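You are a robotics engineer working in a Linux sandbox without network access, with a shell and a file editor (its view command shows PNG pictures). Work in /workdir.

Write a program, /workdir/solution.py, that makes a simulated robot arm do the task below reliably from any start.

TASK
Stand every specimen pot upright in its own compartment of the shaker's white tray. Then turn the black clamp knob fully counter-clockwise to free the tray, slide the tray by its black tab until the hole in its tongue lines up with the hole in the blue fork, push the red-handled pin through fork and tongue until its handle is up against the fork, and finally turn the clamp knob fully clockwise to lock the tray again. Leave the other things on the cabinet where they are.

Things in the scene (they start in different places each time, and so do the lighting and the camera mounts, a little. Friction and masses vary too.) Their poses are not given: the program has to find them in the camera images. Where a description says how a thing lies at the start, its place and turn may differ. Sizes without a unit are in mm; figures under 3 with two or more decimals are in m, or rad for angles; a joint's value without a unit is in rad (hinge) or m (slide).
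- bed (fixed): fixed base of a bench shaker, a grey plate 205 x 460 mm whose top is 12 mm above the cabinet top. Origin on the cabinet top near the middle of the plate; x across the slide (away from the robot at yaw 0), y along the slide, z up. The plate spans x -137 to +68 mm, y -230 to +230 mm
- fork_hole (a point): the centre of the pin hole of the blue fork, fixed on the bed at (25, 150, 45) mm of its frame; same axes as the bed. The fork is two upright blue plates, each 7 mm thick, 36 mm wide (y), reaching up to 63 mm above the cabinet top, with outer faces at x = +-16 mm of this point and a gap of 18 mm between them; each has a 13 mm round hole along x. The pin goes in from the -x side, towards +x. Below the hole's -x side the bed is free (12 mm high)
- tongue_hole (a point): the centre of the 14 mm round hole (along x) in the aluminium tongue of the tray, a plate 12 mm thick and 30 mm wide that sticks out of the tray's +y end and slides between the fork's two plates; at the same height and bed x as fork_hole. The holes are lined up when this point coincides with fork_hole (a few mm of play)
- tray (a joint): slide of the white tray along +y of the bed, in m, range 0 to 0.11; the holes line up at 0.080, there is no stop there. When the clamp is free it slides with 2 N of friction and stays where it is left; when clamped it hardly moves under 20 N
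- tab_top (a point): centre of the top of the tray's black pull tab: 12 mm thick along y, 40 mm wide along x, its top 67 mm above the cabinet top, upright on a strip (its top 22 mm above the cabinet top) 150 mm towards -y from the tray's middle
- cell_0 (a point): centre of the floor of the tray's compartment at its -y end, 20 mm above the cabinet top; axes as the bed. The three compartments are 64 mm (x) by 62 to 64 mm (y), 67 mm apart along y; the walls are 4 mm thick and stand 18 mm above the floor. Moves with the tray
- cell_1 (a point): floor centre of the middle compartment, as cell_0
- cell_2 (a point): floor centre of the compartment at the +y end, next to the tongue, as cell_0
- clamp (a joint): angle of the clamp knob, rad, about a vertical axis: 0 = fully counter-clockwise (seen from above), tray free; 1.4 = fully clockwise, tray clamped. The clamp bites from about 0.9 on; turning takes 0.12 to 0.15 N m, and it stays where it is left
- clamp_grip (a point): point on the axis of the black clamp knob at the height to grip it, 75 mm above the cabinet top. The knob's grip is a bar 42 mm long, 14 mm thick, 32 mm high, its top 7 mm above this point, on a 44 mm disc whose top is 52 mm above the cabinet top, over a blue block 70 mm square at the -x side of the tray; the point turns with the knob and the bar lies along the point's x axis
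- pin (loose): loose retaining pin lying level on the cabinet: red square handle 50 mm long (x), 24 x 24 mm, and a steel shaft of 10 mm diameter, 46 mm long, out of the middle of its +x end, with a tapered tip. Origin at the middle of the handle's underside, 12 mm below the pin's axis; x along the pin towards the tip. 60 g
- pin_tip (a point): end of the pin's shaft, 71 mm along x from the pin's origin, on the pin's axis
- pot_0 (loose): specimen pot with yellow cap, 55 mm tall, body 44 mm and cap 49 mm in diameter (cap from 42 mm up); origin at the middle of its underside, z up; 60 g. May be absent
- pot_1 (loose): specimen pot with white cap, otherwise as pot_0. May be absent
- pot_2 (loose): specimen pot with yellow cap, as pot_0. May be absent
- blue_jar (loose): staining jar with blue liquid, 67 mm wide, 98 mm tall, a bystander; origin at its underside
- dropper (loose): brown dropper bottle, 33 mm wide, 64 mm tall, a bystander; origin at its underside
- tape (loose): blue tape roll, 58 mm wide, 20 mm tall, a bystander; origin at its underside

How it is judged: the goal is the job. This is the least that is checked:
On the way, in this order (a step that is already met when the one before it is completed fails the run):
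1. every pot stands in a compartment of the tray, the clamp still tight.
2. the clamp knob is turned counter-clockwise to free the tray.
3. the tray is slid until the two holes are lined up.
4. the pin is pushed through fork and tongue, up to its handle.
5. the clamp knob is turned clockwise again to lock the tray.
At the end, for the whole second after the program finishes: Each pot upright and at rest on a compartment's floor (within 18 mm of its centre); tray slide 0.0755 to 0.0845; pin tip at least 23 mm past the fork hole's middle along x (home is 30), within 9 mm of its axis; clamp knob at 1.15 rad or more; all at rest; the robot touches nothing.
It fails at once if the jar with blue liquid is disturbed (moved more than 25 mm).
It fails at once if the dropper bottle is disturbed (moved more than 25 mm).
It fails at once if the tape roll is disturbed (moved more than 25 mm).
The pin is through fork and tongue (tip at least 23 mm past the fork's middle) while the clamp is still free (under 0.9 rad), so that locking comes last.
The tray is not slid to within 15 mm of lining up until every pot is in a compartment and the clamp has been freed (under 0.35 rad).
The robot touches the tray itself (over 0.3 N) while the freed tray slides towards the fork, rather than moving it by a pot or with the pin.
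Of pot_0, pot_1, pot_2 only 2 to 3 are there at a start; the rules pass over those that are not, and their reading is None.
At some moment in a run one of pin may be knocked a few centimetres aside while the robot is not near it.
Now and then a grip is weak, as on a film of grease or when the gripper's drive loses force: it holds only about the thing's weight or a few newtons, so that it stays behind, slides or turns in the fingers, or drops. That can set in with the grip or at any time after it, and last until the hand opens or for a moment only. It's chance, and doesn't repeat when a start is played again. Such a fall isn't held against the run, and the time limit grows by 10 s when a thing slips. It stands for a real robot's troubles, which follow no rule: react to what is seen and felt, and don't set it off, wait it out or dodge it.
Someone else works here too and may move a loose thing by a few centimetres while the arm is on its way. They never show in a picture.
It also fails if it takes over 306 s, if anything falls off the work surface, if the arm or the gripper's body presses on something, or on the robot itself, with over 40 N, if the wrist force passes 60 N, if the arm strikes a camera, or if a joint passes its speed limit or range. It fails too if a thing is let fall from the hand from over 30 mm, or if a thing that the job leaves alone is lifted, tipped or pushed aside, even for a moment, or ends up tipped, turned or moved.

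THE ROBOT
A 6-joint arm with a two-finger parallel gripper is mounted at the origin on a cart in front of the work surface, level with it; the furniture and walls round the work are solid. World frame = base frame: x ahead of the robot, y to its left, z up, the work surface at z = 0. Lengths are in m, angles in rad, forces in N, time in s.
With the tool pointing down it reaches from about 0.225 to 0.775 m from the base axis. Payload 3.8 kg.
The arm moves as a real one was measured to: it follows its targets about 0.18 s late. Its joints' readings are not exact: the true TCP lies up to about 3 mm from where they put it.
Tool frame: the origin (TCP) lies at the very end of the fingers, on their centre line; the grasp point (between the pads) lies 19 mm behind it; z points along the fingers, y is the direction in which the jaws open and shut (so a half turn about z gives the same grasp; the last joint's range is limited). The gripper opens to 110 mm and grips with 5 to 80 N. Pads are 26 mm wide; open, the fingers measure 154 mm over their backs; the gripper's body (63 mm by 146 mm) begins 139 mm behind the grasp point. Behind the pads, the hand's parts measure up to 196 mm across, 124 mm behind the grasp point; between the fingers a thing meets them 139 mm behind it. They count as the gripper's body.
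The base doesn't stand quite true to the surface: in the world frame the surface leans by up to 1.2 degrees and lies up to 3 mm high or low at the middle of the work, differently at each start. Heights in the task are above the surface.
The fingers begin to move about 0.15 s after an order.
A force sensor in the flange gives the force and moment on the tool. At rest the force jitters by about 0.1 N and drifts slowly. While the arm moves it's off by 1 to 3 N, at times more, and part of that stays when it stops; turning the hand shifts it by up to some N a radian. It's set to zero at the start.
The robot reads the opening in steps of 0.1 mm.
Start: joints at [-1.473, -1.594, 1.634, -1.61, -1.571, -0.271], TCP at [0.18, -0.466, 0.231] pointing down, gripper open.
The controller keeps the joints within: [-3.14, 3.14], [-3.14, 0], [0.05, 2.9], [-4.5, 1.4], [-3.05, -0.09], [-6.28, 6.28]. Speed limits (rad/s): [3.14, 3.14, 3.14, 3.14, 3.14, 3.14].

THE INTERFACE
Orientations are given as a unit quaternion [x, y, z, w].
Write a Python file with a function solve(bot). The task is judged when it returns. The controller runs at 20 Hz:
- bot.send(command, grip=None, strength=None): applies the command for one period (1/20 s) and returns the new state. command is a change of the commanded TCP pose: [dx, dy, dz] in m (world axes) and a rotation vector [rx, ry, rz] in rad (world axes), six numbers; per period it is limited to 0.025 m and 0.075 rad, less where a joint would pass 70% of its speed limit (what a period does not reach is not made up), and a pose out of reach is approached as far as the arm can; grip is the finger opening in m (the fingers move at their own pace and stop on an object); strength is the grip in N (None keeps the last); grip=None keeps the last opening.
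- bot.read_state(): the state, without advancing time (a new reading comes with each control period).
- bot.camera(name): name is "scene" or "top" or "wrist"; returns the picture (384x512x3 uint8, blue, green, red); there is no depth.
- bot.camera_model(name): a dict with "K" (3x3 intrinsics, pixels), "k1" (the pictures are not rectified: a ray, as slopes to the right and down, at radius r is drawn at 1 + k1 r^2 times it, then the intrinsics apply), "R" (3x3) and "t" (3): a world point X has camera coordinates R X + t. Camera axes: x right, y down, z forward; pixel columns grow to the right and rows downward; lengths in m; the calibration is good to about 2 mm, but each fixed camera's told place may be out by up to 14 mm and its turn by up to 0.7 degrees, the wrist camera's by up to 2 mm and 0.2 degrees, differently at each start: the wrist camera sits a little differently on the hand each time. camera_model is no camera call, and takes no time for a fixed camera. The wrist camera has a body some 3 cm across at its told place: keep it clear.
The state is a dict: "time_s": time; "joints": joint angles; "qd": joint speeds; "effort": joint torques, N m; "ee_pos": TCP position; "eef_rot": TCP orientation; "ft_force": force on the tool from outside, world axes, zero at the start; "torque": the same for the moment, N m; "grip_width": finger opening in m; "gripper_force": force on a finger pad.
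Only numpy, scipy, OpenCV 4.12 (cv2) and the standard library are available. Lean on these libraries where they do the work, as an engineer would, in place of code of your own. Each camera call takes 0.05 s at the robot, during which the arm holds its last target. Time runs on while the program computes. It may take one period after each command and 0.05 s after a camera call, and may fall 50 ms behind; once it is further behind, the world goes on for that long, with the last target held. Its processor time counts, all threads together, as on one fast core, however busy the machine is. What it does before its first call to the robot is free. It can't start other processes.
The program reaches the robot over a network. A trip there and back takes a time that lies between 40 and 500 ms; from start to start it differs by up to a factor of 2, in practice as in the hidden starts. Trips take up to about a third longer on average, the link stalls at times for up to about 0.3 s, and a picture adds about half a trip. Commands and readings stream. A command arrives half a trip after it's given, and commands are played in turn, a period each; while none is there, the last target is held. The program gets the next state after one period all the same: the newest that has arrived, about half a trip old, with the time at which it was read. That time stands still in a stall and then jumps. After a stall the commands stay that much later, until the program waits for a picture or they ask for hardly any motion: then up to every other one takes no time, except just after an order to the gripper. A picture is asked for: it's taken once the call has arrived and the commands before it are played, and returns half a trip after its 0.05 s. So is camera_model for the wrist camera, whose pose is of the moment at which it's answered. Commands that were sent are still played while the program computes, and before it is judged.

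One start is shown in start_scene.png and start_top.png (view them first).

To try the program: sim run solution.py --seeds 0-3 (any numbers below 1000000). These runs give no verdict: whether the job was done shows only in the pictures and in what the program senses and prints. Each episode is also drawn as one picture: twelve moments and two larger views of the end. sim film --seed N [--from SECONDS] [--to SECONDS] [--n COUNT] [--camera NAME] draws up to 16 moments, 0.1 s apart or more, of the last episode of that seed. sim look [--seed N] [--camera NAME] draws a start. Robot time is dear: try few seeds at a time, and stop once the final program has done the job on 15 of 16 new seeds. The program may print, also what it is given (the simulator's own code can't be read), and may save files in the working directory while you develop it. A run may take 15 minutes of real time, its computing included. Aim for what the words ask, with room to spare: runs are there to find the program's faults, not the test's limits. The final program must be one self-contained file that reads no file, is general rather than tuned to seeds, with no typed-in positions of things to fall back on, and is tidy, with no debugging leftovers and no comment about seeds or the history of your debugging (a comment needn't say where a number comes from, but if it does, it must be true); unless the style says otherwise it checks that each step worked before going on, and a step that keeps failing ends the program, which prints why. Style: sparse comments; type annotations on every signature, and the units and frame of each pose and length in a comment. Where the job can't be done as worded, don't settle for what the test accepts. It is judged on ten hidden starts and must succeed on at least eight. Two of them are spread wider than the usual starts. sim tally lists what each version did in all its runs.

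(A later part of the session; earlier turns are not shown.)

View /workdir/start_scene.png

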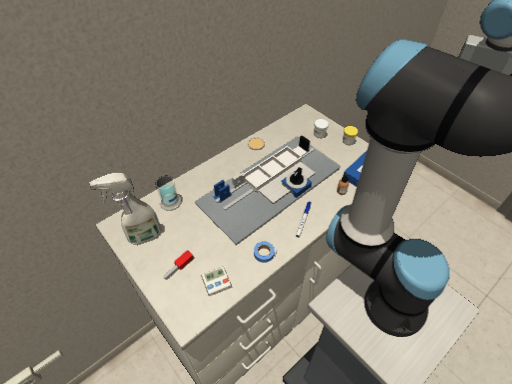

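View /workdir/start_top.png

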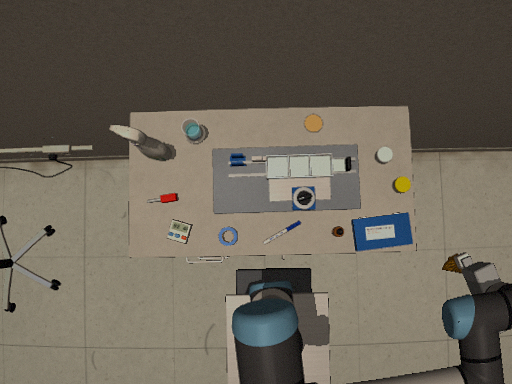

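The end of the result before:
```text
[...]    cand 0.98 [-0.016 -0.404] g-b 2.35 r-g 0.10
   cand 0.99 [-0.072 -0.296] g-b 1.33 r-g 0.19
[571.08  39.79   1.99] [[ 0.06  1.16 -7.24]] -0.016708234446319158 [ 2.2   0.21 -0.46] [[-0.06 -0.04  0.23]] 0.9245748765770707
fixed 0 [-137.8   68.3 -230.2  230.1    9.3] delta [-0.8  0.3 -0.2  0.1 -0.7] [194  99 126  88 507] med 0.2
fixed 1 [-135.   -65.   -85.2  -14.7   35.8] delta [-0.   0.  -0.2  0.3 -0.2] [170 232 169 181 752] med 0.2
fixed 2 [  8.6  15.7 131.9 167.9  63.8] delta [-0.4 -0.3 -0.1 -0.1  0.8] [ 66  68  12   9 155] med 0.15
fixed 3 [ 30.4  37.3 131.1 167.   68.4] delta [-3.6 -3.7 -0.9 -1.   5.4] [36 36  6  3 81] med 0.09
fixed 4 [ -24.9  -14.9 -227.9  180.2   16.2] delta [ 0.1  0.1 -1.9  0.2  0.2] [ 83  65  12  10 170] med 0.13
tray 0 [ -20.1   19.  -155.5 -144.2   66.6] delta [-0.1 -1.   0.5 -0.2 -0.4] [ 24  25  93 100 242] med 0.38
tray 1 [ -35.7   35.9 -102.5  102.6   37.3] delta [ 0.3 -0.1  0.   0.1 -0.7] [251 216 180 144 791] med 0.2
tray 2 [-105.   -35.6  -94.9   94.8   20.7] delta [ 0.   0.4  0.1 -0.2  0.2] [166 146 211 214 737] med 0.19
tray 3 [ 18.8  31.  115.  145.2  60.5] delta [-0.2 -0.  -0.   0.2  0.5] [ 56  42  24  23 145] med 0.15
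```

```bash
cd /workdir; python3 - <<'E'
import sys;sys.path.insert(0,'dev')
from u import *
o,l=pickle.load(open('data/e0.pkl','rb'))
for z in (-.7,-.8,-.9): print(z,onz(o[2]['m'],(450,27),z),onz(o[0]['m'],(480,162),z),onz(o[13]['m'],(440,250),z))
print(onz(o[0]['m'],(270,110),0))
s=open('/workdir/dev/core.py').read()
s=s.replace("colours[..., 0] > 0.9)","colours[..., 0] > 0.7)").replace("cover(mask.astype(np.float32), radius < 0.019)","cover(mask.astype(np.float32), (radius > 0.015) & (radius < 0.022))").replace("ramp(tint, 0.5, 0.85)","ramp(tint, 0.55, 0.8)")
s=s.replace("[-137, 68, -230, 230, 0, 10]","[-137.5, 68.5, -230, 230, 0, 9.5]").replace("-226, 180","-228, 180")
open('/workdir/dev/core.py','w').write(s)
E
python3 dev/t1.py | grep cand | sort -k2 | head -22;python3 dev/t1.py | grep cand |wc -l
cat > dev/task.py <<'E'


def pot_outline(eye: Array) -> Array:
    """Silhouette of the cap."""
    rim = circle(CAP_RADIUS, 72)
    facing = ((eye - rim) * rim).sum(axis=1) > 0
    top_seen = eye[2] > POT_HEIGHT
    points = rim + np.outer(np.where(facing == top_seen, CAP_BOTTOM, POT_HEIGHT), (0, 0, 1))
    return np.c_[points, np.cross((0, 0, 1), rim) / CAP_RADIUS, np.zeros(len(rim))]


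def find_caps(view: View, centre: Vector, half: Vector, step: float, least: float) -> list[Array]:
    """Underside centres of the pots standing at the height of `centre`, clearest first."""
    points = grid(centre, np.add(half, 0.03), step)
    score = match_caps(view, points + (0, 0, POT_HEIGHT), step)
    pots = []
    while score.max() > least:
        pots.append(points[np.unravel_index(score.argmax(), score.shape)])
        score[np.linalg.norm(points - pots[-1], axis=-1) < 0.04] = 0
    return pots


def find_pin(view: View, near: Vector, half: Vector) -> Fit | None:
    """The pin near a point: lying on the cabinet or on the bed, or held by the fork."""
    fits = []
    for height in (0.0, BED_TOP, PIN_HOME[2]):
        rough, score = match_pin(view, (*near[:2], height), half)
        if score > 0.35 and (height > 0) == inside(PLATE, rough[:3, 3], 0.02 * np.sign(height - MM)):
            fits += [fit_edges([view], pin_outline, rough @ flat_pose((0, 0, 0), turn),
                               (0.005, 0.005, 0.001, 0, 0.03, 0.1), (7, 4, 2)) for turn in (0, np.pi)]
    return max(fits, key=lambda fit: fit.support, default=None)


def knob_angle(view: View, centre: Array) -> float:
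    """Clamp angle (0 free, 1.4 tight), from the white line on the knob's bar."""
    line = grid((MARK[:2].mean(), 0, MARK[5]), (0.007, 0.004), 0.5 * MM)

    def ridge(pose: Array) -> float:
        level = np.nan_to_num(view.sample(apply(pose, line)).mean(axis=-1))
        return float((level[:, 8] - np.maximum(level[:, 2], level[:, -3])).mean())

    poses = [flat_pose(centre, FREE_YAW - angle) for angle in np.arange(-0.2, CLAMP_TIGHT + 0.2, 0.02)]
    best = max(poses, key=ridge)
    if ridge(best) < 15:
        return np.nan
    fit = fit_edges([view], lambda eye: top_edges(MARK, MM), best, (MM, MM, 0, 0, 0, 0.1), (2, 2))
    return wrap(FREE_YAW - yaw_of(fit.pose))


def find_clutter(view: View) -> Array:
    """Points of the strongly coloured things on the cabinet, for the fingers to keep off."""
    points = grid((0, 0, 0.025), CABINET, 4 * MM)
    colours = view.sample(points)
    brown = (colours[..., 2] > 2 * colours[..., 0]) & (colours[..., 2] > 1.5 * colours[..., 1])
    mask = ((blueness(colours) > 0.9) | brown).astype(np.uint8)
    return points[cv2.morphologyEx(mask, cv2.MORPH_OPEN, np.ones((2, 2), np.uint8)) > 0]


def find_wall(view: View, bed: Array) -> float:
    """World x at which the light cabinet top ends at the dark wall; `view` is in the world frame."""
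    points = grid(bed[:3, 3] + (0.2, 0, 0), (0.12, 0.3), 3 * MM)
    level = np.nanmedian(view.sample(points)[..., 2], axis=1)
    return float(points[2 + (level[:-4] - level[4:]).argmax(), 0, 0])


# ---------------------------------------------------------------- the arm

class Arm:
    """Moves the hand and takes pictures, in the working frame `frame` (a world pose)."""

    def __init__(self, bot: Any) -> None:
        self.bot = bot
        self.frame = np.eye(4)
        self.state = bot.read_state()
        self.target = self.measured()  # commanded TCP pose, world frame
        self.gains = np.ones(3, np.float32)
        self.lens = bot.camera_model("wrist")
        self.mount = self.camera_of(self.lens) @ self.target  # tool frame to camera frame

    @staticmethod
    def camera_of(model: dict[str, Any]) -> Array:
        return np.block([[np.array(model["R"]), np.reshape(model["t"], (3, 1))], [np.eye(4)[3]]])

    def measured(self) -> Array:
        """TCP pose as read, world frame."""
        return pose_of(self.state["ee_pos"], Rotation.from_quat(self.state["eef_rot"]).as_rotvec())

    @property
    def pose(self) -> Array:
        return np.linalg.inv(self.frame) @ self.measured()

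    @property
    def width(self) -> float:
        return float(self.state["grip_width"])

    def send(self, target: Array, **gripper: float) -> None:
        turn = Rotation.from_matrix(target[:3, :3] @ self.target[:3, :3].T).as_rotvec()
        self.state = self.bot.send(np.r_[target[:3, 3] - self.target[:3, 3], turn], **gripper)
        self.target = target

    def path(self, goal: Array, speed: float, spin: float) -> list[Array]:
        """World poses, a period apart. The yaw never crosses LOWEST_YAW, to spare the last joint."""
        ends = []
        for pose in (self.target, goal):
            angles = (Rotation.from_matrix(pose[:3, :3]) * DOWN).as_euler("ZYX")
            ends.append(np.r_[pose[:3, 3], wrap(angles[0], LOWEST_YAW), angles[1:]])
        change = ends[1] - ends[0]
        cruise = max(np.linalg.norm(change[:3]) / speed, np.linalg.norm(change[3:]) / spin)
        ease = np.hanning(3 + int(min(speed / 0.02, 10)))
        rates = np.convolve(np.ones(int(cruise / PERIOD) + 1), ease[1:-1])
        stops = ends[0] + np.outer(np.cumsum(rates) / rates.sum(), change)
        turns = (Rotation.from_euler("ZYX", stops[:, 3:]) * DOWN).as_rotvec()
        return [pose_of(stop[:3], turn) for stop, turn in zip(stops, turns)]

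    def arrived(self) -> bool:
        miss = np.linalg.inv(self.target) @ self.measured()
        return (np.linalg.norm(miss[:3, 3]) < 0.3 * MM and np.abs(miss[:3, :3] - np.eye(3)).max() < 0.001
                and np.abs(self.state["qd"]).max() < 0.012)

    def move(self, goal: Array, speed: float = 0.28, spin: float = 1.1, limit: float = np.inf,
             wait: bool = True) -> bool:
        """Go straight to the TCP pose `goal`. False if a force of `limit` stopped the hand first."""
        rest = np.array(self.state["ft_force"])
        path = self.path(self.frame @ goal, speed, spin)
        for count, target in enumerate(path + path[-1:] * (30 if wait else 0)):
            self.send(target)
            if np.linalg.norm(self.state["ft_force"] - rest) > limit:
                self.move(self.pose, speed=0.1)
                return False
            if count > len(path) and self.arrived():
                break
        return True

    def travel(self, goal: Array, height: float = TRAVEL_HEIGHT) -> None:
        """Go to `goal`, crossing with the TCP at `height` or above."""
        here = np.linalg.inv(self.frame) @ self.target
        for pose in (here, goal):
            if pose[2, 3] < height - MM:
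                self.move(shifted(pose, dz=height - pose[2, 3]), wait=False)
        self.move(goal)

    def open(self, width: float, wait: bool = True) -> None:
        for _ in range(60 if wait else 1):
            self.send(self.target, grip=width)
            if abs(self.width - width) < 2 * MM:
                return

    def grasp(self, width: float, strength: float) -> bool:
        """Close the fingers; True if they stop on a thing of the given width."""
        widths = [self.width]
        for _ in range(60):
            self.send(self.target, grip=0.0, strength=strength)
            widths.append(self.width)
            if widths[0] - widths[-1] > MM and len(widths) > 8 and np.ptp(widths[-7:]) < 0.25 * MM:
                break
        return self.holds(width)

    def holds(self, width: float) -> bool:
        return abs(self.width - width) < 3.5 * MM

    def look(self) -> View:
        """A wrist picture; the arm must be at rest."""
        image = self.bot.camera("wrist") * self.gains
        self.send(self.target)
        view = make_view(image, self.lens, self.mount @ np.linalg.inv(self.pose))
        mask_fingers(view, self.pose, self.width)
        return view


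# ---------------------------------------------------------------- the job

class Job:
    def __init__(self, bot: Any) -> None:
        self.bot = bot
        self.arm = Arm(bot)
        self.top_lens = bot.camera_model("top")
        self.top_camera = Arm.camera_of(self.top_lens)  # working frame to camera frame
        self.tray = 0.0  # y of the tray's middle
        self.wall = np.inf  # world x
        self.loaded = False

    def run(self) -> None:
        overview = self.survey()
        self.load_pots(overview)
        self.turn_knob(0.0)
        self.slide_tray()
        self.insert_pin()
        self.turn_knob(CLAMP_TIGHT)

    def overview(self) -> View:
        return make_view(self.bot.camera("top") * self.arm.gains, self.top_lens, self.top_camera)

    def survey(self) -> View:
        """Make the bed frame the working frame, and calibrate both cameras on the shaker.

        Returns the top picture of the start.
        """
        arm = self.arm
        top = self.overview()
        bed, score = match_bed(top, (0.5, 0, 0), (0.3, 0.45), np.radians(np.arange(-36, 37, 2)))
        if score < 1.2:
            raise Failure("the shaker is not in the top picture")
        tray = match_tray(top.within(bed))
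        fit = fit_edges([top], shaker_outline(tray, False), bed, (0.01, 0.01, 0, 0, 0, 0.03, 0.01), (3, 2, 1.5))
        self.tray, arm.frame, top = tray + fit.slide, fit.pose, top.within(fit.pose)
        self.top_camera, arm.gains = top.camera, white_balance(top, self.tray)

        # Pictures from opposite sides separate the wrist camera's mounting error from the bed's pose.
        views = []
        for position, yaw in (((-0.1, -0.09, 0.19), np.pi), ((-0.08, 0.08, 0.17), np.pi),
                              ((0.03, 0.08, 0.19), 0), ((0.03, -0.11, 0.17), 0)):
            arm.move(hand_pose(position, yaw))
            views.append(arm.look())
        bed, _ = match_bed(views[1], (0, 0, 0), (0.23, 0.23), np.radians([-1, 0, 1]))
        fit = fit_edges(views, shaker_outline(self.tray, False), bed,
                        (0.01, 0.01, 0.004, 0.02, 0.02, 0.02, 0.004, *[0.002] * 3, *[0.003] * 3),
                        (10, 7, 4, 2, 2))
        if fit.support < 0.6:
            raise Failure("the wrist pictures don't match the shaker")
        self.tray += fit.slide
        arm.frame, arm.mount = arm.frame @ fit.pose, fit.mount @ arm.mount
        self.wall = find_wall(top.within(np.linalg.inv(arm.frame)), arm.frame)
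        return replace(top, image=top.image * arm.gains)

    def sight(self, view: View, point: Array) -> tuple[Array, float]:
        """Where a point of the bed lies by this picture, and y of the tray's middle on the bed."""
        fit = fit_edges([view], shaker_outline(self.tray, self.loaded, point), np.eye(4),
                        (0.002, 0.002, 0, 0, 0, 0, 0.003), (5, 3, 2))
        return apply(fit.pose, point), self.tray + fit.slide

    # Pots

    def cell(self, index: int) -> Array:
        return np.array([0, self.tray + (index - 1) * CELL_PITCH, CELL_FLOOR])

    def loose_pots(self, overview: View) -> list[Array]:
        pots = find_caps(overview, (0, 0, 0), CABINET, 2 * MM, 0.7)
        pots = [pot for pot in pots if not inside(POTS_BOX, pot - (0, self.tray, 0))]
        return sorted(pots, key=np.linalg.norm)

    def load_pots(self, overview: View) -> None:
        pots = self.loose_pots(overview)
        if len(pots) not in (2, 3):
            raise Failure(f"{len(pots)} pots seen instead of two or three")
        # The far compartment comes first, so that no pot is carried over another.
        for index in reversed(range(len(pots))):
            for _ in range(TRIES):
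                if pots and self.pick_pot(pots[0], pots[1:], find_clutter(overview)):
                    self.place_pot(index)
                filled = self.cell_filled(index)
                overview = self.overview()
                pots = self.loose_pots(overview)
                if filled:
                    break
            else:
                raise Failure(f"no pot could be stood in compartment {index}")
        self.loaded = True

    def jaw_yaw(self, pot: Array, others: list[Array], clutter: Array) -> float:
        """The hand's yaw that leaves most room round the fingers and keeps it off the wall."""
        tab = top_edges(TAB, 4 * MM)[:, :3] + (0, self.tray, 0)
        obstacles = np.vstack([clutter, tab, KNOB + circle(0.035, 24)]
                              + [other + circle(CAP_RADIUS, 24) for other in others])

        def room(yaw: float) -> float:
            local = np.abs(apply(np.linalg.inv(flat_pose(pot, yaw)), obstacles))
            beside = np.abs(local[:, :2] - (0, POT_OPENING / 2 + 0.004)) - (0.013, 0.012)
            fingers = np.linalg.norm(np.maximum(beside, 0), axis=1).min()
            body = apply(self.arm.frame @ hand_pose(pot, yaw), HAND_CORNERS)[:, 0].max()
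            return min(fingers, self.wall - body, 0.025) + 0.002 * abs(yaw)

        return max(np.radians(np.arange(-90, 91, 5)), key=room)

    def pick_pot(self, pot: Array, others: list[Array], clutter: Array) -> bool:
        arm = self.arm
        yaw = self.jaw_yaw(pot, others, clutter)
        arm.open(POT_OPENING, wait=False)
        views: list[View] = []
        for _ in range(6):
            arm.travel(hand_pose(pot + (0, 0, 0.085 if views else 0.15), yaw), 0.11 if not views else 0)
            views.append(arm.look())
            seen = find_caps(views[-1], pot, (0.05, 0.05), MM, 0.4)
            if not seen:
                if len(views) == 1:
                    return False
                views = []
                continue
            nearest = min(seen, key=lambda cap: np.linalg.norm(cap - pot))
            moved = np.linalg.norm(nearest - pot) > 0.007
            views = views[-1:] if moved else views
            fit = fit_edges(views, pot_outline, pose_of(nearest), (0.004, 0.004, 0.004), (5, 3, 2))
            pot = fit.pose[:3, 3]
            if moved:
                yaw = self.jaw_yaw(pot, others, clutter)
            if len(views) > 1:
                break
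        else:
            return False
        grip = hand_pose(pot + (0, 0, POT_GRIP), yaw)
        if arm.move(grip, speed=0.06, limit=8) and arm.grasp(2 * CAP_RADIUS, 15):
            arm.move(shifted(grip, dz=CARRY_HEIGHT - pot[2]), speed=0.15)
            if arm.holds(2 * CAP_RADIUS):
                return True
        arm.open(POT_OPENING)
        return False

    def place_pot(self, index: int) -> None:
        arm = self.arm
        seat = hand_pose(self.cell(index) + (0, 0, POT_GRIP), np.copysign(np.pi / 2, yaw_of(arm.pose)))
        arm.move(shifted(seat, dz=CARRY_HEIGHT - CELL_FLOOR), speed=0.22)
        if arm.holds(2 * CAP_RADIUS):
            if arm.move(shifted(seat, dz=0.02), speed=0.08, limit=6):
                arm.move(shifted(seat, dz=-1.5 * MM), speed=0.025, limit=4)
            arm.open(0.062)

    def cell_filled(self, index: int) -> bool:
        """Whether a pot stands upright on this compartment's floor."""
        arm = self.arm
        yaw = np.copysign(np.pi / 2, yaw_of(arm.pose))
        arm.travel(hand_pose(self.cell(index) + (0, 0, 0.13), yaw))
        arm.open(0.1)
        view = arm.look()
        for pot in find_caps(view, self.cell(index), (0.01, 0.01), MM, 0.3):
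            fit = fit_edges([view], pot_outline, pose_of(pot), (0.003, 0.003), (4, 2))
            if np.linalg.norm(fit.pose[:3, 3] - self.cell(index)) < 0.015 and fit.support > 0.45:
                return True
        return False

    # Clamp and tray

    def turn_knob(self, goal: float) -> None:
        """Turn the clamp to its stop at the angle `goal`, and see that it is there."""
        arm = self.arm
        past_stop = goal + np.copysign(0.05, goal - CLAMP_TIGHT / 2)
        angle = CLAMP_TIGHT - goal
        arm.open(0.05, wait=False)
        for _ in range(TRIES):
            arm.travel(hand_pose(KNOB + (0, 0, 0.135), FREE_YAW - angle))
            view = arm.look()
            centre, _ = self.sight(view, KNOB)
            angle = knob_angle(view, centre)
            if np.isnan(angle):
                raise Failure("the clamp knob's white line is not in the picture")
            if abs(angle - goal) < 0.1:
                return
            grip = centre + (0, 0, KNOB_GRIP)
            arm.move(hand_pose(grip + (0, 0, 0.035), FREE_YAW - angle))
            if arm.move(hand_pose(grip, FREE_YAW - angle), speed=0.06, limit=8):
                arm.grasp(0.014, 20)
                arm.move(hand_pose(grip, FREE_YAW - past_stop), spin=0.6, limit=30)
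                angle = goal
            arm.open(0.05)
        raise Failure(f"the clamp knob does not turn to {goal} rad")

    def tray_shortfall(self) -> float:
        """Look at fork and tongue; how far the tray still has to slide along y."""
        self.arm.travel(hand_pose((-0.045, FORK_HOLE[1] - 0.025, TRAVEL_HEIGHT), np.pi))
        _, self.tray = self.sight(self.arm.look(), FORK_HOLE)
        return TRAY_HOME - self.tray

    def slide_tray(self) -> None:
        arm = self.arm
        bias = 0.0
        for _ in range(TRIES):
            arm.open(0.036, wait=False)
            arm.travel(hand_pose((0, self.tray + TAB_Y, TRAVEL_HEIGHT), np.pi))
            view = arm.look()
            self.tray = match_tray(view)
            tab, tray = self.sight(view, np.array([0, self.tray + TAB_Y, TAB_GRIP]))
            grip, self.tray = hand_pose(tab + (0, tray - self.tray, 0), np.pi), tray
            arm.move(shifted(grip, dz=0.035))
            if arm.move(grip, speed=0.06, limit=8) and arm.grasp(0.012, 20):
                arm.move(shifted(grip, dy=TRAY_HOME + bias - tray), speed=0.04, limit=15)
                self.tray += arm.pose[1, 3] - grip[1, 3]
            arm.open(0.036)
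            shortfall = self.tray_shortfall()
            if abs(shortfall) < MM:
                return
            if abs(shortfall) < 3 * MM:
                bias += shortfall
        raise Failure("the holes of tongue and fork do not line up")

    # Pin

    def search_pin(self) -> Array:
        """Rough pose of the pin, from the top camera with the arm out of its way."""
        self.arm.travel(hand_pose((-0.05, -0.2, 0.15), 0))
        pin, score = match_pin(self.overview(), (0, 0, 0), CABINET)
        if score < 0.3:
            raise Failure("the pin is not in the top picture")
        return pin

    def pin_grip(self, pin: Array) -> Array:
        """TCP pose on the handle.

        In front of the fork the camera goes over the tip. Elsewhere it stays on the robot's
        side, clear of the tall things at the back of the cabinet.
        """
        if faces_fork(pin):
            yaw = yaw_of(pin) + np.pi
        else:
            yaw = wrap(2 * yaw_of(pin)) / 2
        return hand_pose(apply(pin, (-2 * MM, 0, PIN_GRIP)), yaw)

    def approach_pin(self, pin: Array) -> Array | None:
        """Hover over the pin expected at `pin` until two pictures agree on its pose."""
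        arm = self.arm
        arm.open(0.07, wait=False)
        views: list[View] = []
        for _ in range(6):
            if views:
                arm.move(shifted(self.pin_grip(pin), dz=TRAVEL_HEIGHT), wait=False)
                arm.open(PIN_OPENING)
            arm.travel(shifted(self.pin_grip(pin), dz=0.055 if views else TRAVEL_HEIGHT))
            views.append(arm.look())
            fit = find_pin(views[-1], pin[:3, 3], (0.11, 0.11))
            if fit is None or fit.support < 0.45:
                if len(views) == 1:
                    return None
                views = []
                continue
            tips = [apply(pose, PIN_TIP)[:2] for pose in (pin, fit.pose)]
            if len(views) > 1 and np.linalg.norm(tips[0] - tips[1]) < 0.008:
                return fit_edges(views, pin_outline, fit.pose, (0.003, 0.003, 0.004, 0, 0.05, 0.03), (6, 3, 2)).pose
            pin, views = fit.pose, views[-1:]
        return None

    def insert_pin(self) -> None:
        arm = self.arm
        expected = None
        lifts = iter(MM * np.array([0, 1.5, -1.5, 0, 3, -3]))
        for _ in range(2 * TRIES):
            pin = self.approach_pin(self.search_pin() if expected is None else expected)
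            expected = None
            if pin is None:
                continue
            in_fork = faces_fork(pin) and pin[2, 3] > BED_TOP + 0.01 and apply(pin, PIN_TIP)[0] > FORK_FACE
            if in_fork and pin[0, 3] > PIN_HOME[0] - 2 * MM:
                return
            if not (arm.move(self.pin_grip(pin), speed=0.05, limit=8) and arm.grasp(0.024, 20)):
                expected = pin
            elif in_fork:
                expected = self.push_pin(PIN_HOME[0] - pin[0, 3])
            elif faces_fork(pin) and abs(pin[2, 3] - BED_TOP) < 3 * MM:
                expected = self.thread_pin(pin, next(lifts, 0.0))
            else:
                expected = self.stage_pin(pin)
            arm.open(PIN_OPENING)
        raise Failure("the pin does not go through fork and tongue")

    def stage_pin(self, pin: Array) -> Array | None:
        """Lay the pin, gripped at `pin`, on the bed in front of the fork. Returns where it lies."""
        arm = self.arm
        along = np.cos(yaw_of(pin) - yaw_of(arm.pose)) > 0
        rest = hand_pose(PIN_STAGE + (-2 * MM, 0, PIN_GRIP), 0 if along else np.pi)
        arm.move(shifted(arm.pose, dz=TRAVEL_HEIGHT - arm.pose[2, 3]), speed=0.15)
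        if not arm.holds(0.024):
            return pin
        # The hand turns only once it is over the bed, away from the tall things.
        arm.move(hand_pose((*PIN_STAGE[:2], TRAVEL_HEIGHT), yaw_of(arm.pose)), speed=0.2, wait=False)
        arm.move(shifted(rest, dz=TRAVEL_HEIGHT - rest[2, 3]))
        if not arm.holds(0.024):
            return None
        if arm.move(shifted(rest, dz=0.012), speed=0.08, limit=12):
            arm.move(shifted(rest, dz=-MM), speed=0.025, limit=8)
        return pose_of(PIN_STAGE)

    def thread_pin(self, pin: Array, lift: float) -> Array:
        """Lift the pin, gripped at `pin` on the bed, and push it in. Returns where it should be."""
        arm = self.arm
        start = arm.pose
        ready = pose_of(PIN_HOME + (-0.058, 0, lift))
        grip = hand_pose(ready[:3, 3] + (-2 * MM, 0, start[2, 3] - BED_TOP), np.pi)
        arm.move(shifted(start, dz=grip[2, 3] - start[2, 3]), speed=0.06, wait=False)
        arm.move(grip, speed=0.1)
        view = arm.look()
        held = fit_edges([view], pin_outline, ready, (0.003, 0.002, 0, 0, 0.03, 0.02), (6, 3, 2))
        if arm.holds(0.024) and held.support > 0.5:
            hole, _ = self.sight(view, FORK_HOLE)
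            miss = hole - apply(held.pose, PIN_TIP)
            arm.move(shifted(grip, dy=miss[1]), speed=0.03)
            depth = miss[0] + PIN_HOME[0] + PIN_TIP[0] - FORK_HOLE[0]
            if arm.move(shifted(arm.pose, dx=depth - 0.012), speed=0.015, limit=10):
                return self.push_pin(0.012)
        if arm.holds(0.024):
            arm.move(grip, speed=0.04)
            arm.move(shifted(start, dz=0.02), speed=0.1)
            arm.move(start, speed=0.025, limit=10)
        return pin

    def push_pin(self, depth: float) -> Array:
        """Push the gripped pin on by `depth`, until its handle meets the fork."""
        self.arm.move(shifted(self.arm.pose, dx=depth + 2 * MM), speed=0.01, limit=8)
        return pose_of(PIN_HOME)


def faces_fork(pin: Array) -> bool:
    """Whether the pin is over the bed in front of the fork, its tip towards it."""
    return abs(yaw_of(pin)) < 0.5 and bool(inside(APRON, pin[:3, 3]))


def solve(bot: Any) -> None:
    try:
        Job(bot).run()
    except Failure as failure:
        print(f"Stopped: {failure}")
    else:
        print("Done: pots loaded, tray slid home, pinned and clamped")
E
python3 - <<'E'
s=open('/workdir/dev/core.py').read()
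s=s.replace('''

class Failure''','''BED_TOP = 0.012  # z
TAB_Y = -0.150  # from the tray's middle
FORK_FACE = 0.009  # x of the fork's near face
PIN_TIP = MM * np.array([71, 0, 12])  # pin frame
PIN_HOME = MM * np.array([-16, 150, 33])  # the pin's origin with its handle against the fork
PIN_STAGE = MM * np.array([-85, 165, 12])  # where the pin is laid to be gripped afresh
APRON = MM * np.array([-115, 0, 138, 200, 12, 60])  # the free part of the bed in front of the fork
CLAMP_TIGHT = 1.4  # clamp angle
FREE_YAW = np.pi  # yaw of the knob's white line at clamp angle 0
CABINET = (0.33, 0.56)  # half size in x and y of the area searched round the bed

# TCP heights when gripping: above the pot's or pin's underside, or above the cabinet top.
POT_GRIP, PIN_GRIP, KNOB_GRIP, TAB_GRIP = 0.028, 0.005, 0.058, 0.044
POT_OPENING, PIN_OPENING = 0.070, 0.040
TRAVEL_HEIGHT = 0.12  # z of the TCP
CARRY_HEIGHT = 0.085  # z of a carried pot's underside
# x-y outline of the gripper's body and the wrist camera, tool frame
HAND_CORNERS = MM * np.array([[32, 80, 0], [32, -80, 0], [-32, 80, 0], [-32, -80, 0], [-88, -45, 0]])
DOWN = Rotation.from_euler("x", np.pi)
LOWEST_YAW = np.radians(-130)  # of the hand, world frame
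TRIES = 5


class Failure''',1)
open('/workdir/solution.py','w').write(s+open('/workdir/dev/task.py').read())
E
cat > dev/wrap.py <<'E'

# ---- dev wrapper
import pickle as _pk, os as _os
np.set_printoptions(precision=4,suppress=True,linewidth=200)
class _Bot:
    def __init__(s,b): s.b=b;s.log=[];s.pics=[];s.t=0;s.ev=[]
    def send(s,c,**k):
        r=s.b.send(c,**k);s.log.append(r);s.t=r['time_s'];return r
    def read_state(s): return s.b.read_state()
    def camera(s,n):
        im=s.b.camera(n);s.pics.append((s.t,n,im));return im
    def camera_model(s,n): return s.b.camera_model(n)
_solve=solve;_B=[None];_fits=[];_views=[]
def _short(x):
    if isinstance(x,Fit): return f'Fit({_short(x.pose)} sl {x.slide*1e3:.1f} sup {x.support:.2f})'
    if isinstance(x,np.ndarray) and x.shape==(4,4): return f'<{(x[:3,3]*1e3).round(1)} y{np.degrees(yaw_of(x)):.1f} p{np.degrees(-np.arcsin(x[2,0])):.1f}>'
    if isinstance(x,np.ndarray) and x.size<8: return str((x*1e3).round(1))
    if isinstance(x,(list,tuple)): return '['+', '.join(_short(i) for i in x)+']'
    if isinstance(x,(float,np.floating)): return f'{x:.4f}'
    if isinstance(x,(bool,np.bool_,int,type(None))): return str(x)
    return '.'
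def _trace(o,n,cond=lambda r:True):
    f=o[n] if isinstance(o,dict) else getattr(o,n,None)
    if f is None: return
    def g(*a,**k):
        r=f(*a,**k)
        if cond(r): _B[0].ev.append(f'{_B[0].t:6.1f} {n} -> {_short(r)}'+(f' w={a[0].width*1e3:.1f} at {_short(a[0].pose)}' if o is Arm else ''))
        return r
    o.__setitem__(n,g) if isinstance(o,dict) else setattr(o,n,g)
_fe=fit_edges
def fit_edges(views,outline,guess,doubt,reaches):
    r=_fe(views,outline,guess,doubt,reaches)
    for v in views:
        w=replace(v,camera=r.mount@v.camera@r.pose);e=outline(w.eye());e=e[:,:3]+np.outer(e[:,6],(0,r.slide,0))
        _fits.append((_B[0].t,id(v.image),r.support,w.project(e)))
    if len(doubt)>7: _B[0].ev.append(f'survey {_short(r)} mount {(r.mount[:3,3]*1e3).round(1)}')
    return r
_lk=Arm.look
def _look(s):
    v=_lk(s);_views.append((_B[0].t,id(v.image),v,s.frame.copy(),s.pose));return v
Arm.look=_look
for _n in ['find_caps','find_pin','knob_angle','find_wall','match_tray','find_fallen_pot']:
    if _n in globals(): _trace(globals(),_n)
for _n in ['sight','pick_pot','place_pot','cell_filled','turn_knob','tray_shortfall','approach_pin','thread_pin','stage_pin','search_pin','jaw_yaw','right_pot']: _trace(Job,_n)
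_trace(Arm,'move',lambda r:not r);_trace(Arm,'grasp')
def solve(bot):
    b=_B[0]=_Bot(bot)
    try: _solve(b)
    finally:
        key='%.6f'%bot.camera_model('top')['t'][0]
        print('key',key)
        open(f'/workdir/runs/{key}.txt','w').write('\n'.join(b.ev)+'\n')
        _pk.dump(dict(log=b.log,pics=b.pics,fits=_fits,views=[(t,i,dict(v.__dict__,image=np.clip(v.image,0,255).astype(np.float16)),f,p) for t,i,v,f,p in _views],top=bot.camera_model('top')),open(f'/workdir/runs/{key}.pkl','wb'))
E
cat > dev/go.sh <<'E'
#!/bin/bash
# usage: go.sh seeds [extra]
cd /workdir; mkdir -p runs; cat solution.py dev/wrap.py $2 > dev/run.py
sim run dev/run.py --seeds $1 | tee runs/last.out
awk '/^seed [0-9]+:/{s=$2;sub(":","",s)} /^ +key /{print s,$2}' runs/last.out | while read s k; do mv runs/$k.txt runs/s$s.txt; mv runs/$k.pkl runs/s$s.pkl; done
E
cat > dev/show.py <<'E'
import sys,pickle,cv2,numpy as np
d=pickle.load(open(f'/workdir/runs/s{sys.argv[1]}.pkl','rb'));t0=float(sys.argv[2]) if len(sys.argv)>2 else 0;t1=float(sys.argv[3]) if len(sys.argv)>3 else 999
ims=[]
for t,i,v,f,p in d['views']:
    if not t0<=t<=t1: continue
    im=np.uint8(v['image']);fs=[x for x in d['fits'] if x[1]==i]
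    if len(fs)>3: fs=[max(fs,key=lambda x:x[2])]
    for x in fs:
        for q in x[3][::2]:
            if 0<=q[0]<511 and 0<=q[1]<383: im[int(q[1]+.5),int(q[0]+.5)]=(0,255,0)
    cv2.putText(im,'%.1f '%t+' '.join('%.2f'%x[2] for x in fs),(5,18),0,.55,(255,0,255),2);ims.append(im[:320])
n=4 if len(ims)>9 else 3
while len(ims)%n: ims.append(ims[0]*0)
cv2.imwrite('/workdir/m.png',np.vstack([np.hstack(ims[i:i+n]) for i in range(0,len(ims),n)]))
E
chmod +x dev/go.sh; dev/go.sh 6; cat runs/s6.txt; python3 dev/show.py 6
```

```text
-0.7 [ 0.6884 -0.8241 -0.7   ] [ 0.7096 -1.0252 -0.7   ] [ 0.7261  0.8991 -0.7   ]
-0.8 [ 0.7031 -0.8674 -0.8   ] [ 0.7268 -1.0752 -0.8   ] [ 0.7649  0.9452 -0.8   ]
-0.9 [ 0.7178 -0.9107 -0.9   ] [ 0.7439 -1.1252 -0.9   ] [ 0.8036  0.9912 -0.9   ]
[0.7379 0.0167 0.    ]
   cand 0.60 [ 0.032 -0.348] g-b 0.01 r-g 0.04
   cand 0.62 [-0.048 -0.334] g-b -0.00 r-g 0.03
   cand 0.66 [ 0.064 -0.328] g-b -0.00 r-g 0.03
   cand 0.66 [-0.108 -0.282] g-b -0.00 r-g 0.00
   cand 0.81 [-0.074 -0.368] g-b 0.00 r-g 0.00
   cand 0.83 [-0.148 -0.338] g-b -0.01 r-g 0.00
   cand 0.84 [-0.142 -0.292] g-b -0.03 r-g 0.04
   cand 0.85 [ 0.042 -0.334] g-b 0.06 r-g -0.00
   cand 0.85 [-0.14  -0.324] g-b 0.00 r-g -0.00
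   cand 0.88 [-0.128 -0.26 ] g-b -0.05 r-g 0.01
   cand 0.89 [-0.012 -0.326] g-b -0.05 r-g 0.00
   cand 0.90 [-0.008 -0.31 ] g-b -0.04 r-g 0.00
   cand 0.90 [-0.07  -0.322] g-b 0.00 r-g -0.00
   cand 0.90 [-0.102 -0.386] g-b -0.03 r-g -0.00
   cand 0.90 [-0.14  -0.364] g-b -0.04 r-g -0.00
   cand 0.91 [ 0.002 -0.326] g-b 1.55 r-g -0.00
   cand 0.91 [ 0.044 -0.294] g-b -0.02 r-g 0.00
   cand 0.91 [ 0.068 -0.416] g-b 2.40 r-g 0.19
   cand 0.91 [ 0.112 -0.314] g-b -0.00 r-g 0.03
   cand 0.92 [ 0.016 -0.306] g-b 1.95 r-g 0.06
   cand 0.92 [-0.04  -0.324] g-b -0.03 r-g -0.02
   cand 0.92 [-0.056 -0.406] g-b 2.19 r-g 0.00
64
seed 6: ran (13.23 s, 1.2 s of it while the program computed)
  peaks (forces smoothed over 0.04 s; joint_speed as a share of its limit): {'wrist_N': 1.17, 'joint_speed': 0.34}; upsets: ['pin knocked at 8.0 s']
  printed:
    Stopped: 4 pots seen instead of two or three
    key 0.021901
seed 6 drawn, picture: /workdir/pics/film_27_6.png
1 run
   0.0 match_tray -> -0.0200
survey Fit(<[-2.4  2.3  2.3] y-0.7 p1.1> sl -0.4 sup 0.91) mount [ 2.4  1.2 -0.3]
  11.6 find_wall -> 0.7351
  11.6 find_caps -> [[  74. -298.    0.], [-102.  -50.    0.], [  82. -374.    0.], [ -24. -330.    0.]]
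```

```bash
cd /workdir; python3 dev/t1.py | grep -v cand | cut -c55- | cat -n
```

View /workdir/m.png

```text
     1	 0.90 [0.957 0.951 0.511 0.31  0.297] [0.484 0.368 0.   ] 1.5s
     2	in 0.83 [0.942 0.941 0.919 0.455 0.337] [0.462 0.319 0.   ] 1.5s
     3	0.90 [0.985 0.974 0.938 0.468 0.353] [0.493 0.44  0.   ] 1.5s
     4	 0.90 [0.963 0.902 0.658 0.619 0.382] [0.386 0.201 0.   ] 1.5s
     5	0.90 [0.951 0.843 0.341 0.338 0.329] [0.439 0.411 0.   ] 1.5s
     6	in 0.87 [0.966 0.963 0.892 0.398 0.392] [0.441 0.323 0.   ] 1.4s
     7	in 0.90 [0.94  0.922 0.846 0.307 0.298] [0.487 0.406 0.   ] 1.4s
     8	 0.80 [0.936 0.809 0.286 0.28  0.265] [0.497 0.3   0.   ] 1.5s
     9	 0.90 [0.965 0.951 0.912 0.479 0.356] [0.452 0.414 0.   ] 1.5s
    10	n 0.83 [0.955 0.848 0.488 0.437 0.322] [0.447 0.295 0.   ] 1.5s
    11	n 0.92 [0.966 0.931 0.601 0.552 0.476] [0.353 0.373 0.   ] 1.6s
    12	 0.83 [0.936 0.928 0.895 0.45  0.356] [0.392 0.224 0.   ] 1.5s
    13	0.90 [0.96  0.95  0.903 0.311 0.306] [0.452 0.339 0.   ] 1.5s
    14	 0.92 [0.978 0.917 0.598 0.48  0.472] [0.434 0.413 0.   ] 1.5s
    15	in 0.85 [0.929 0.908 0.664 0.412 0.313] [0.531 0.296 0.   ] 1.4s
    16	in 0.76 [0.974 0.96  0.88  0.497 0.444] [0.544 0.286 0.   ] 1.5s
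    17	in 0.92 [0.955 0.944 0.901 0.455 0.411] [0.513 0.308 0.   ] 1.5s
    18	0.89 [0.974 0.967 0.416 0.345 0.334] [0.405 0.381 0.   ] 1.4s
    19	n 0.92 [0.938 0.917 0.832 0.492 0.468] [0.456 0.418 0.   ] 1.5s
    20	 0.91 [0.954 0.913 0.909 0.557 0.287] [0.492 0.309 0.   ] 1.4s
    21	in 0.90 [0.944 0.935 0.927 0.301 0.278] [0.467 0.354 0.   ] 1.5s
    22	 0.87 [0.963 0.938 0.536 0.452 0.385] [0.454 0.333 0.   ] 1.5s
    23	 0.92 [0.945 0.941 0.469 0.371 0.336] [0.381 0.436 0.   ] 1.4s
    24	 0.94 [0.942 0.942 0.53  0.523 0.427] [0.436 0.418 0.   ] 1.4s
```

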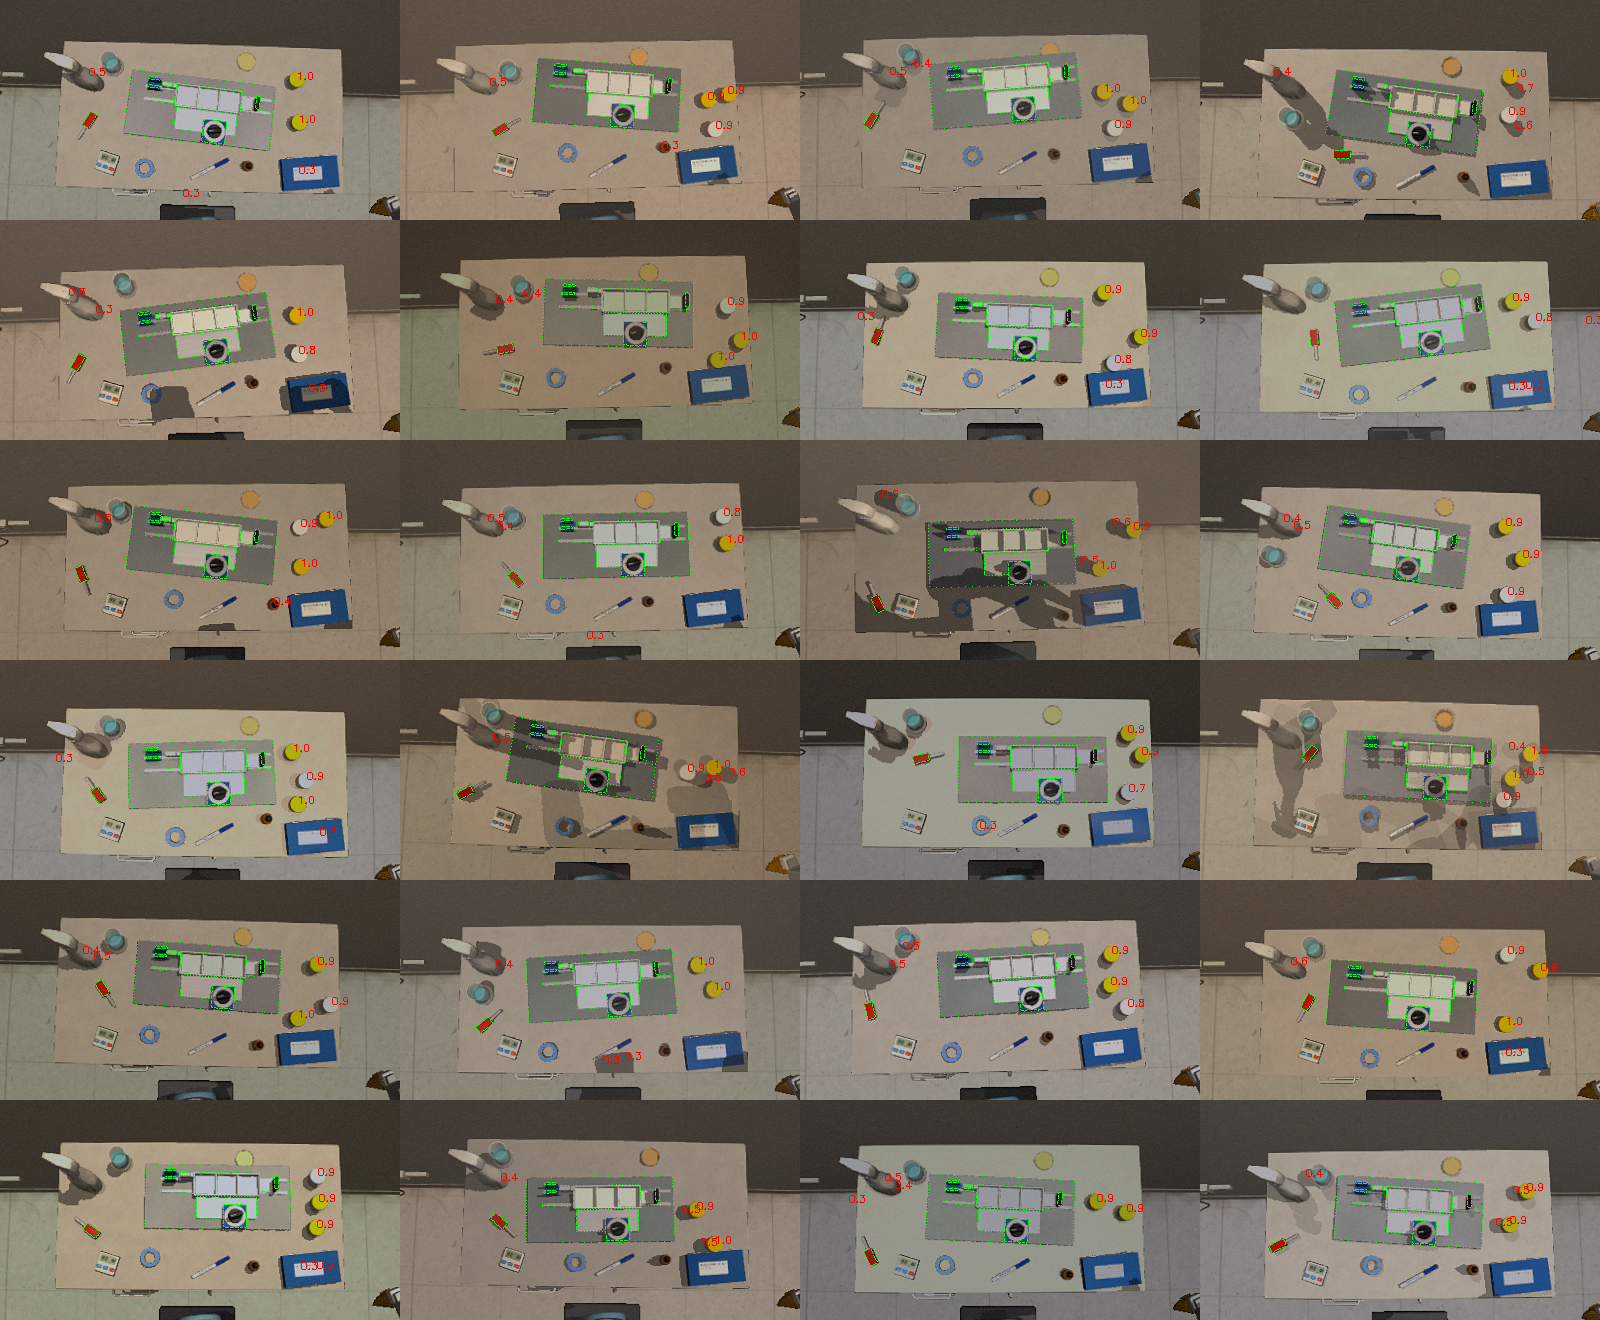

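```bash
cd /workdir; python3 - <<'E'
s=open('solution.py').read()
s=s.replace("edge = ramp(np.sqrt(np.abs(slope)), 7, 14)","edge = ramp(np.sqrt(np.abs(slope)), 4, 8)").replace("(0, 0), 1.2 * MM / step","(0, 0), 1.6 * MM / step")
a=s.index("    tint = np.maximum");b=s.index("def white_balance")
s=s[:a]+'''    top = (radius > 0.015) & (radius < 0.022)
    blue = np.nan_to_num(colours[..., 0], nan=np.nanmedian(colours[..., 0]))
    no_shadow = ramp(cover(blue, radius < 0.022) - cover(blue, radius > 0.028), -0.2, -0.08)
    tint = np.maximum(cover(np.float32(yellow), top), cover(np.float32(white), top) * no_shadow)
    return rim * ramp(tint, 0.55, 0.8)


'''+s[b:]
s=s.replace("CABINET, 2 * MM, 0.7)","CABINET, 2 * MM, 0.68)")
open('solution.py','w').write(s)
E
sed -i "s/from core import \*/sys.path.insert(0,'.');from solution import */; s/;S\[inside(PLATE,P)\]=0//" dev/t1.py; python3 dev/t1.py | grep -v cand | cut -d'[' -f3 | cat -n
```

```text
     1	0.96  0.954 0.517 0.4   0.36 ] 
     2	0.947 0.947 0.93  0.482 0.396] 
     3	0.988 0.976 0.95  0.484 0.387] 
     4	0.968 0.909 0.648 0.434 0.413] 
     5	0.954 0.853 0.398 0.332 0.323] 
     6	0.968 0.967 0.903 0.385 0.365] 
     7	0.943 0.926 0.857 0.497 0.324] 
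     8	0.938 0.866 0.346 0.335 0.329] 
     9	0.969 0.955 0.922 0.501 0.467] 
    10	0.959 0.878 0.507 0.427 0.33 ] 
    11	0.971 0.936 0.46  0.395 0.376] 
    12	0.939 0.932 0.901 0.393 0.371] 
    13	0.963 0.953 0.93  0.448 0.311] 
    14	0.981 0.919 0.601 0.492 0.475] 
    15	0.933 0.909 0.704 0.415 0.359] 
    16	0.976 0.962 0.88  0.5   0.477] 
    17	0.958 0.948 0.914 0.424 0.381] 
    18	0.976 0.97  0.433 0.387 0.374] 
    19	0.941 0.921 0.863 0.435 0.424] 
    20	0.959 0.92  0.919 0.559 0.516] 
    21	0.949 0.938 0.933 0.398 0.375] 
    22	0.965 0.942 0.39  0.375 0.35 ] 
    23	0.947 0.946 0.483 0.379 0.347] 
    24	0.945 0.944 0.423 0.419 0.365]
```

```bash
cd /workdir; cat > dev/t3.py <<'E'
import sys,glob,os,pickle,time;sys.path.insert(0,'.')
from solution import *
fs=sorted(glob.glob('tops/*'),key=os.path.getmtime);ims=[]
for k in (14,3,13):
    o=pickle.load(open(fs[k],'rb'))[0];T=np.eye(4);T[:3,:3]=o['m']['R'];T[:3,3]=o['m']['t'];v=make_view(o['im'],o['m'],T)
    P=grid((.54,-.35,.055),(.16,.12),.002);S=match_caps(v,P,.002)
    ims.append(cv2.resize(np.uint8(v.sample(P)),None,fx=4,fy=4,interpolation=cv2.INTER_NEAREST))
cv2.imwrite('m.png',np.hstack(ims))
E
python3 dev/t3.py
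```

View /workdir/m.png

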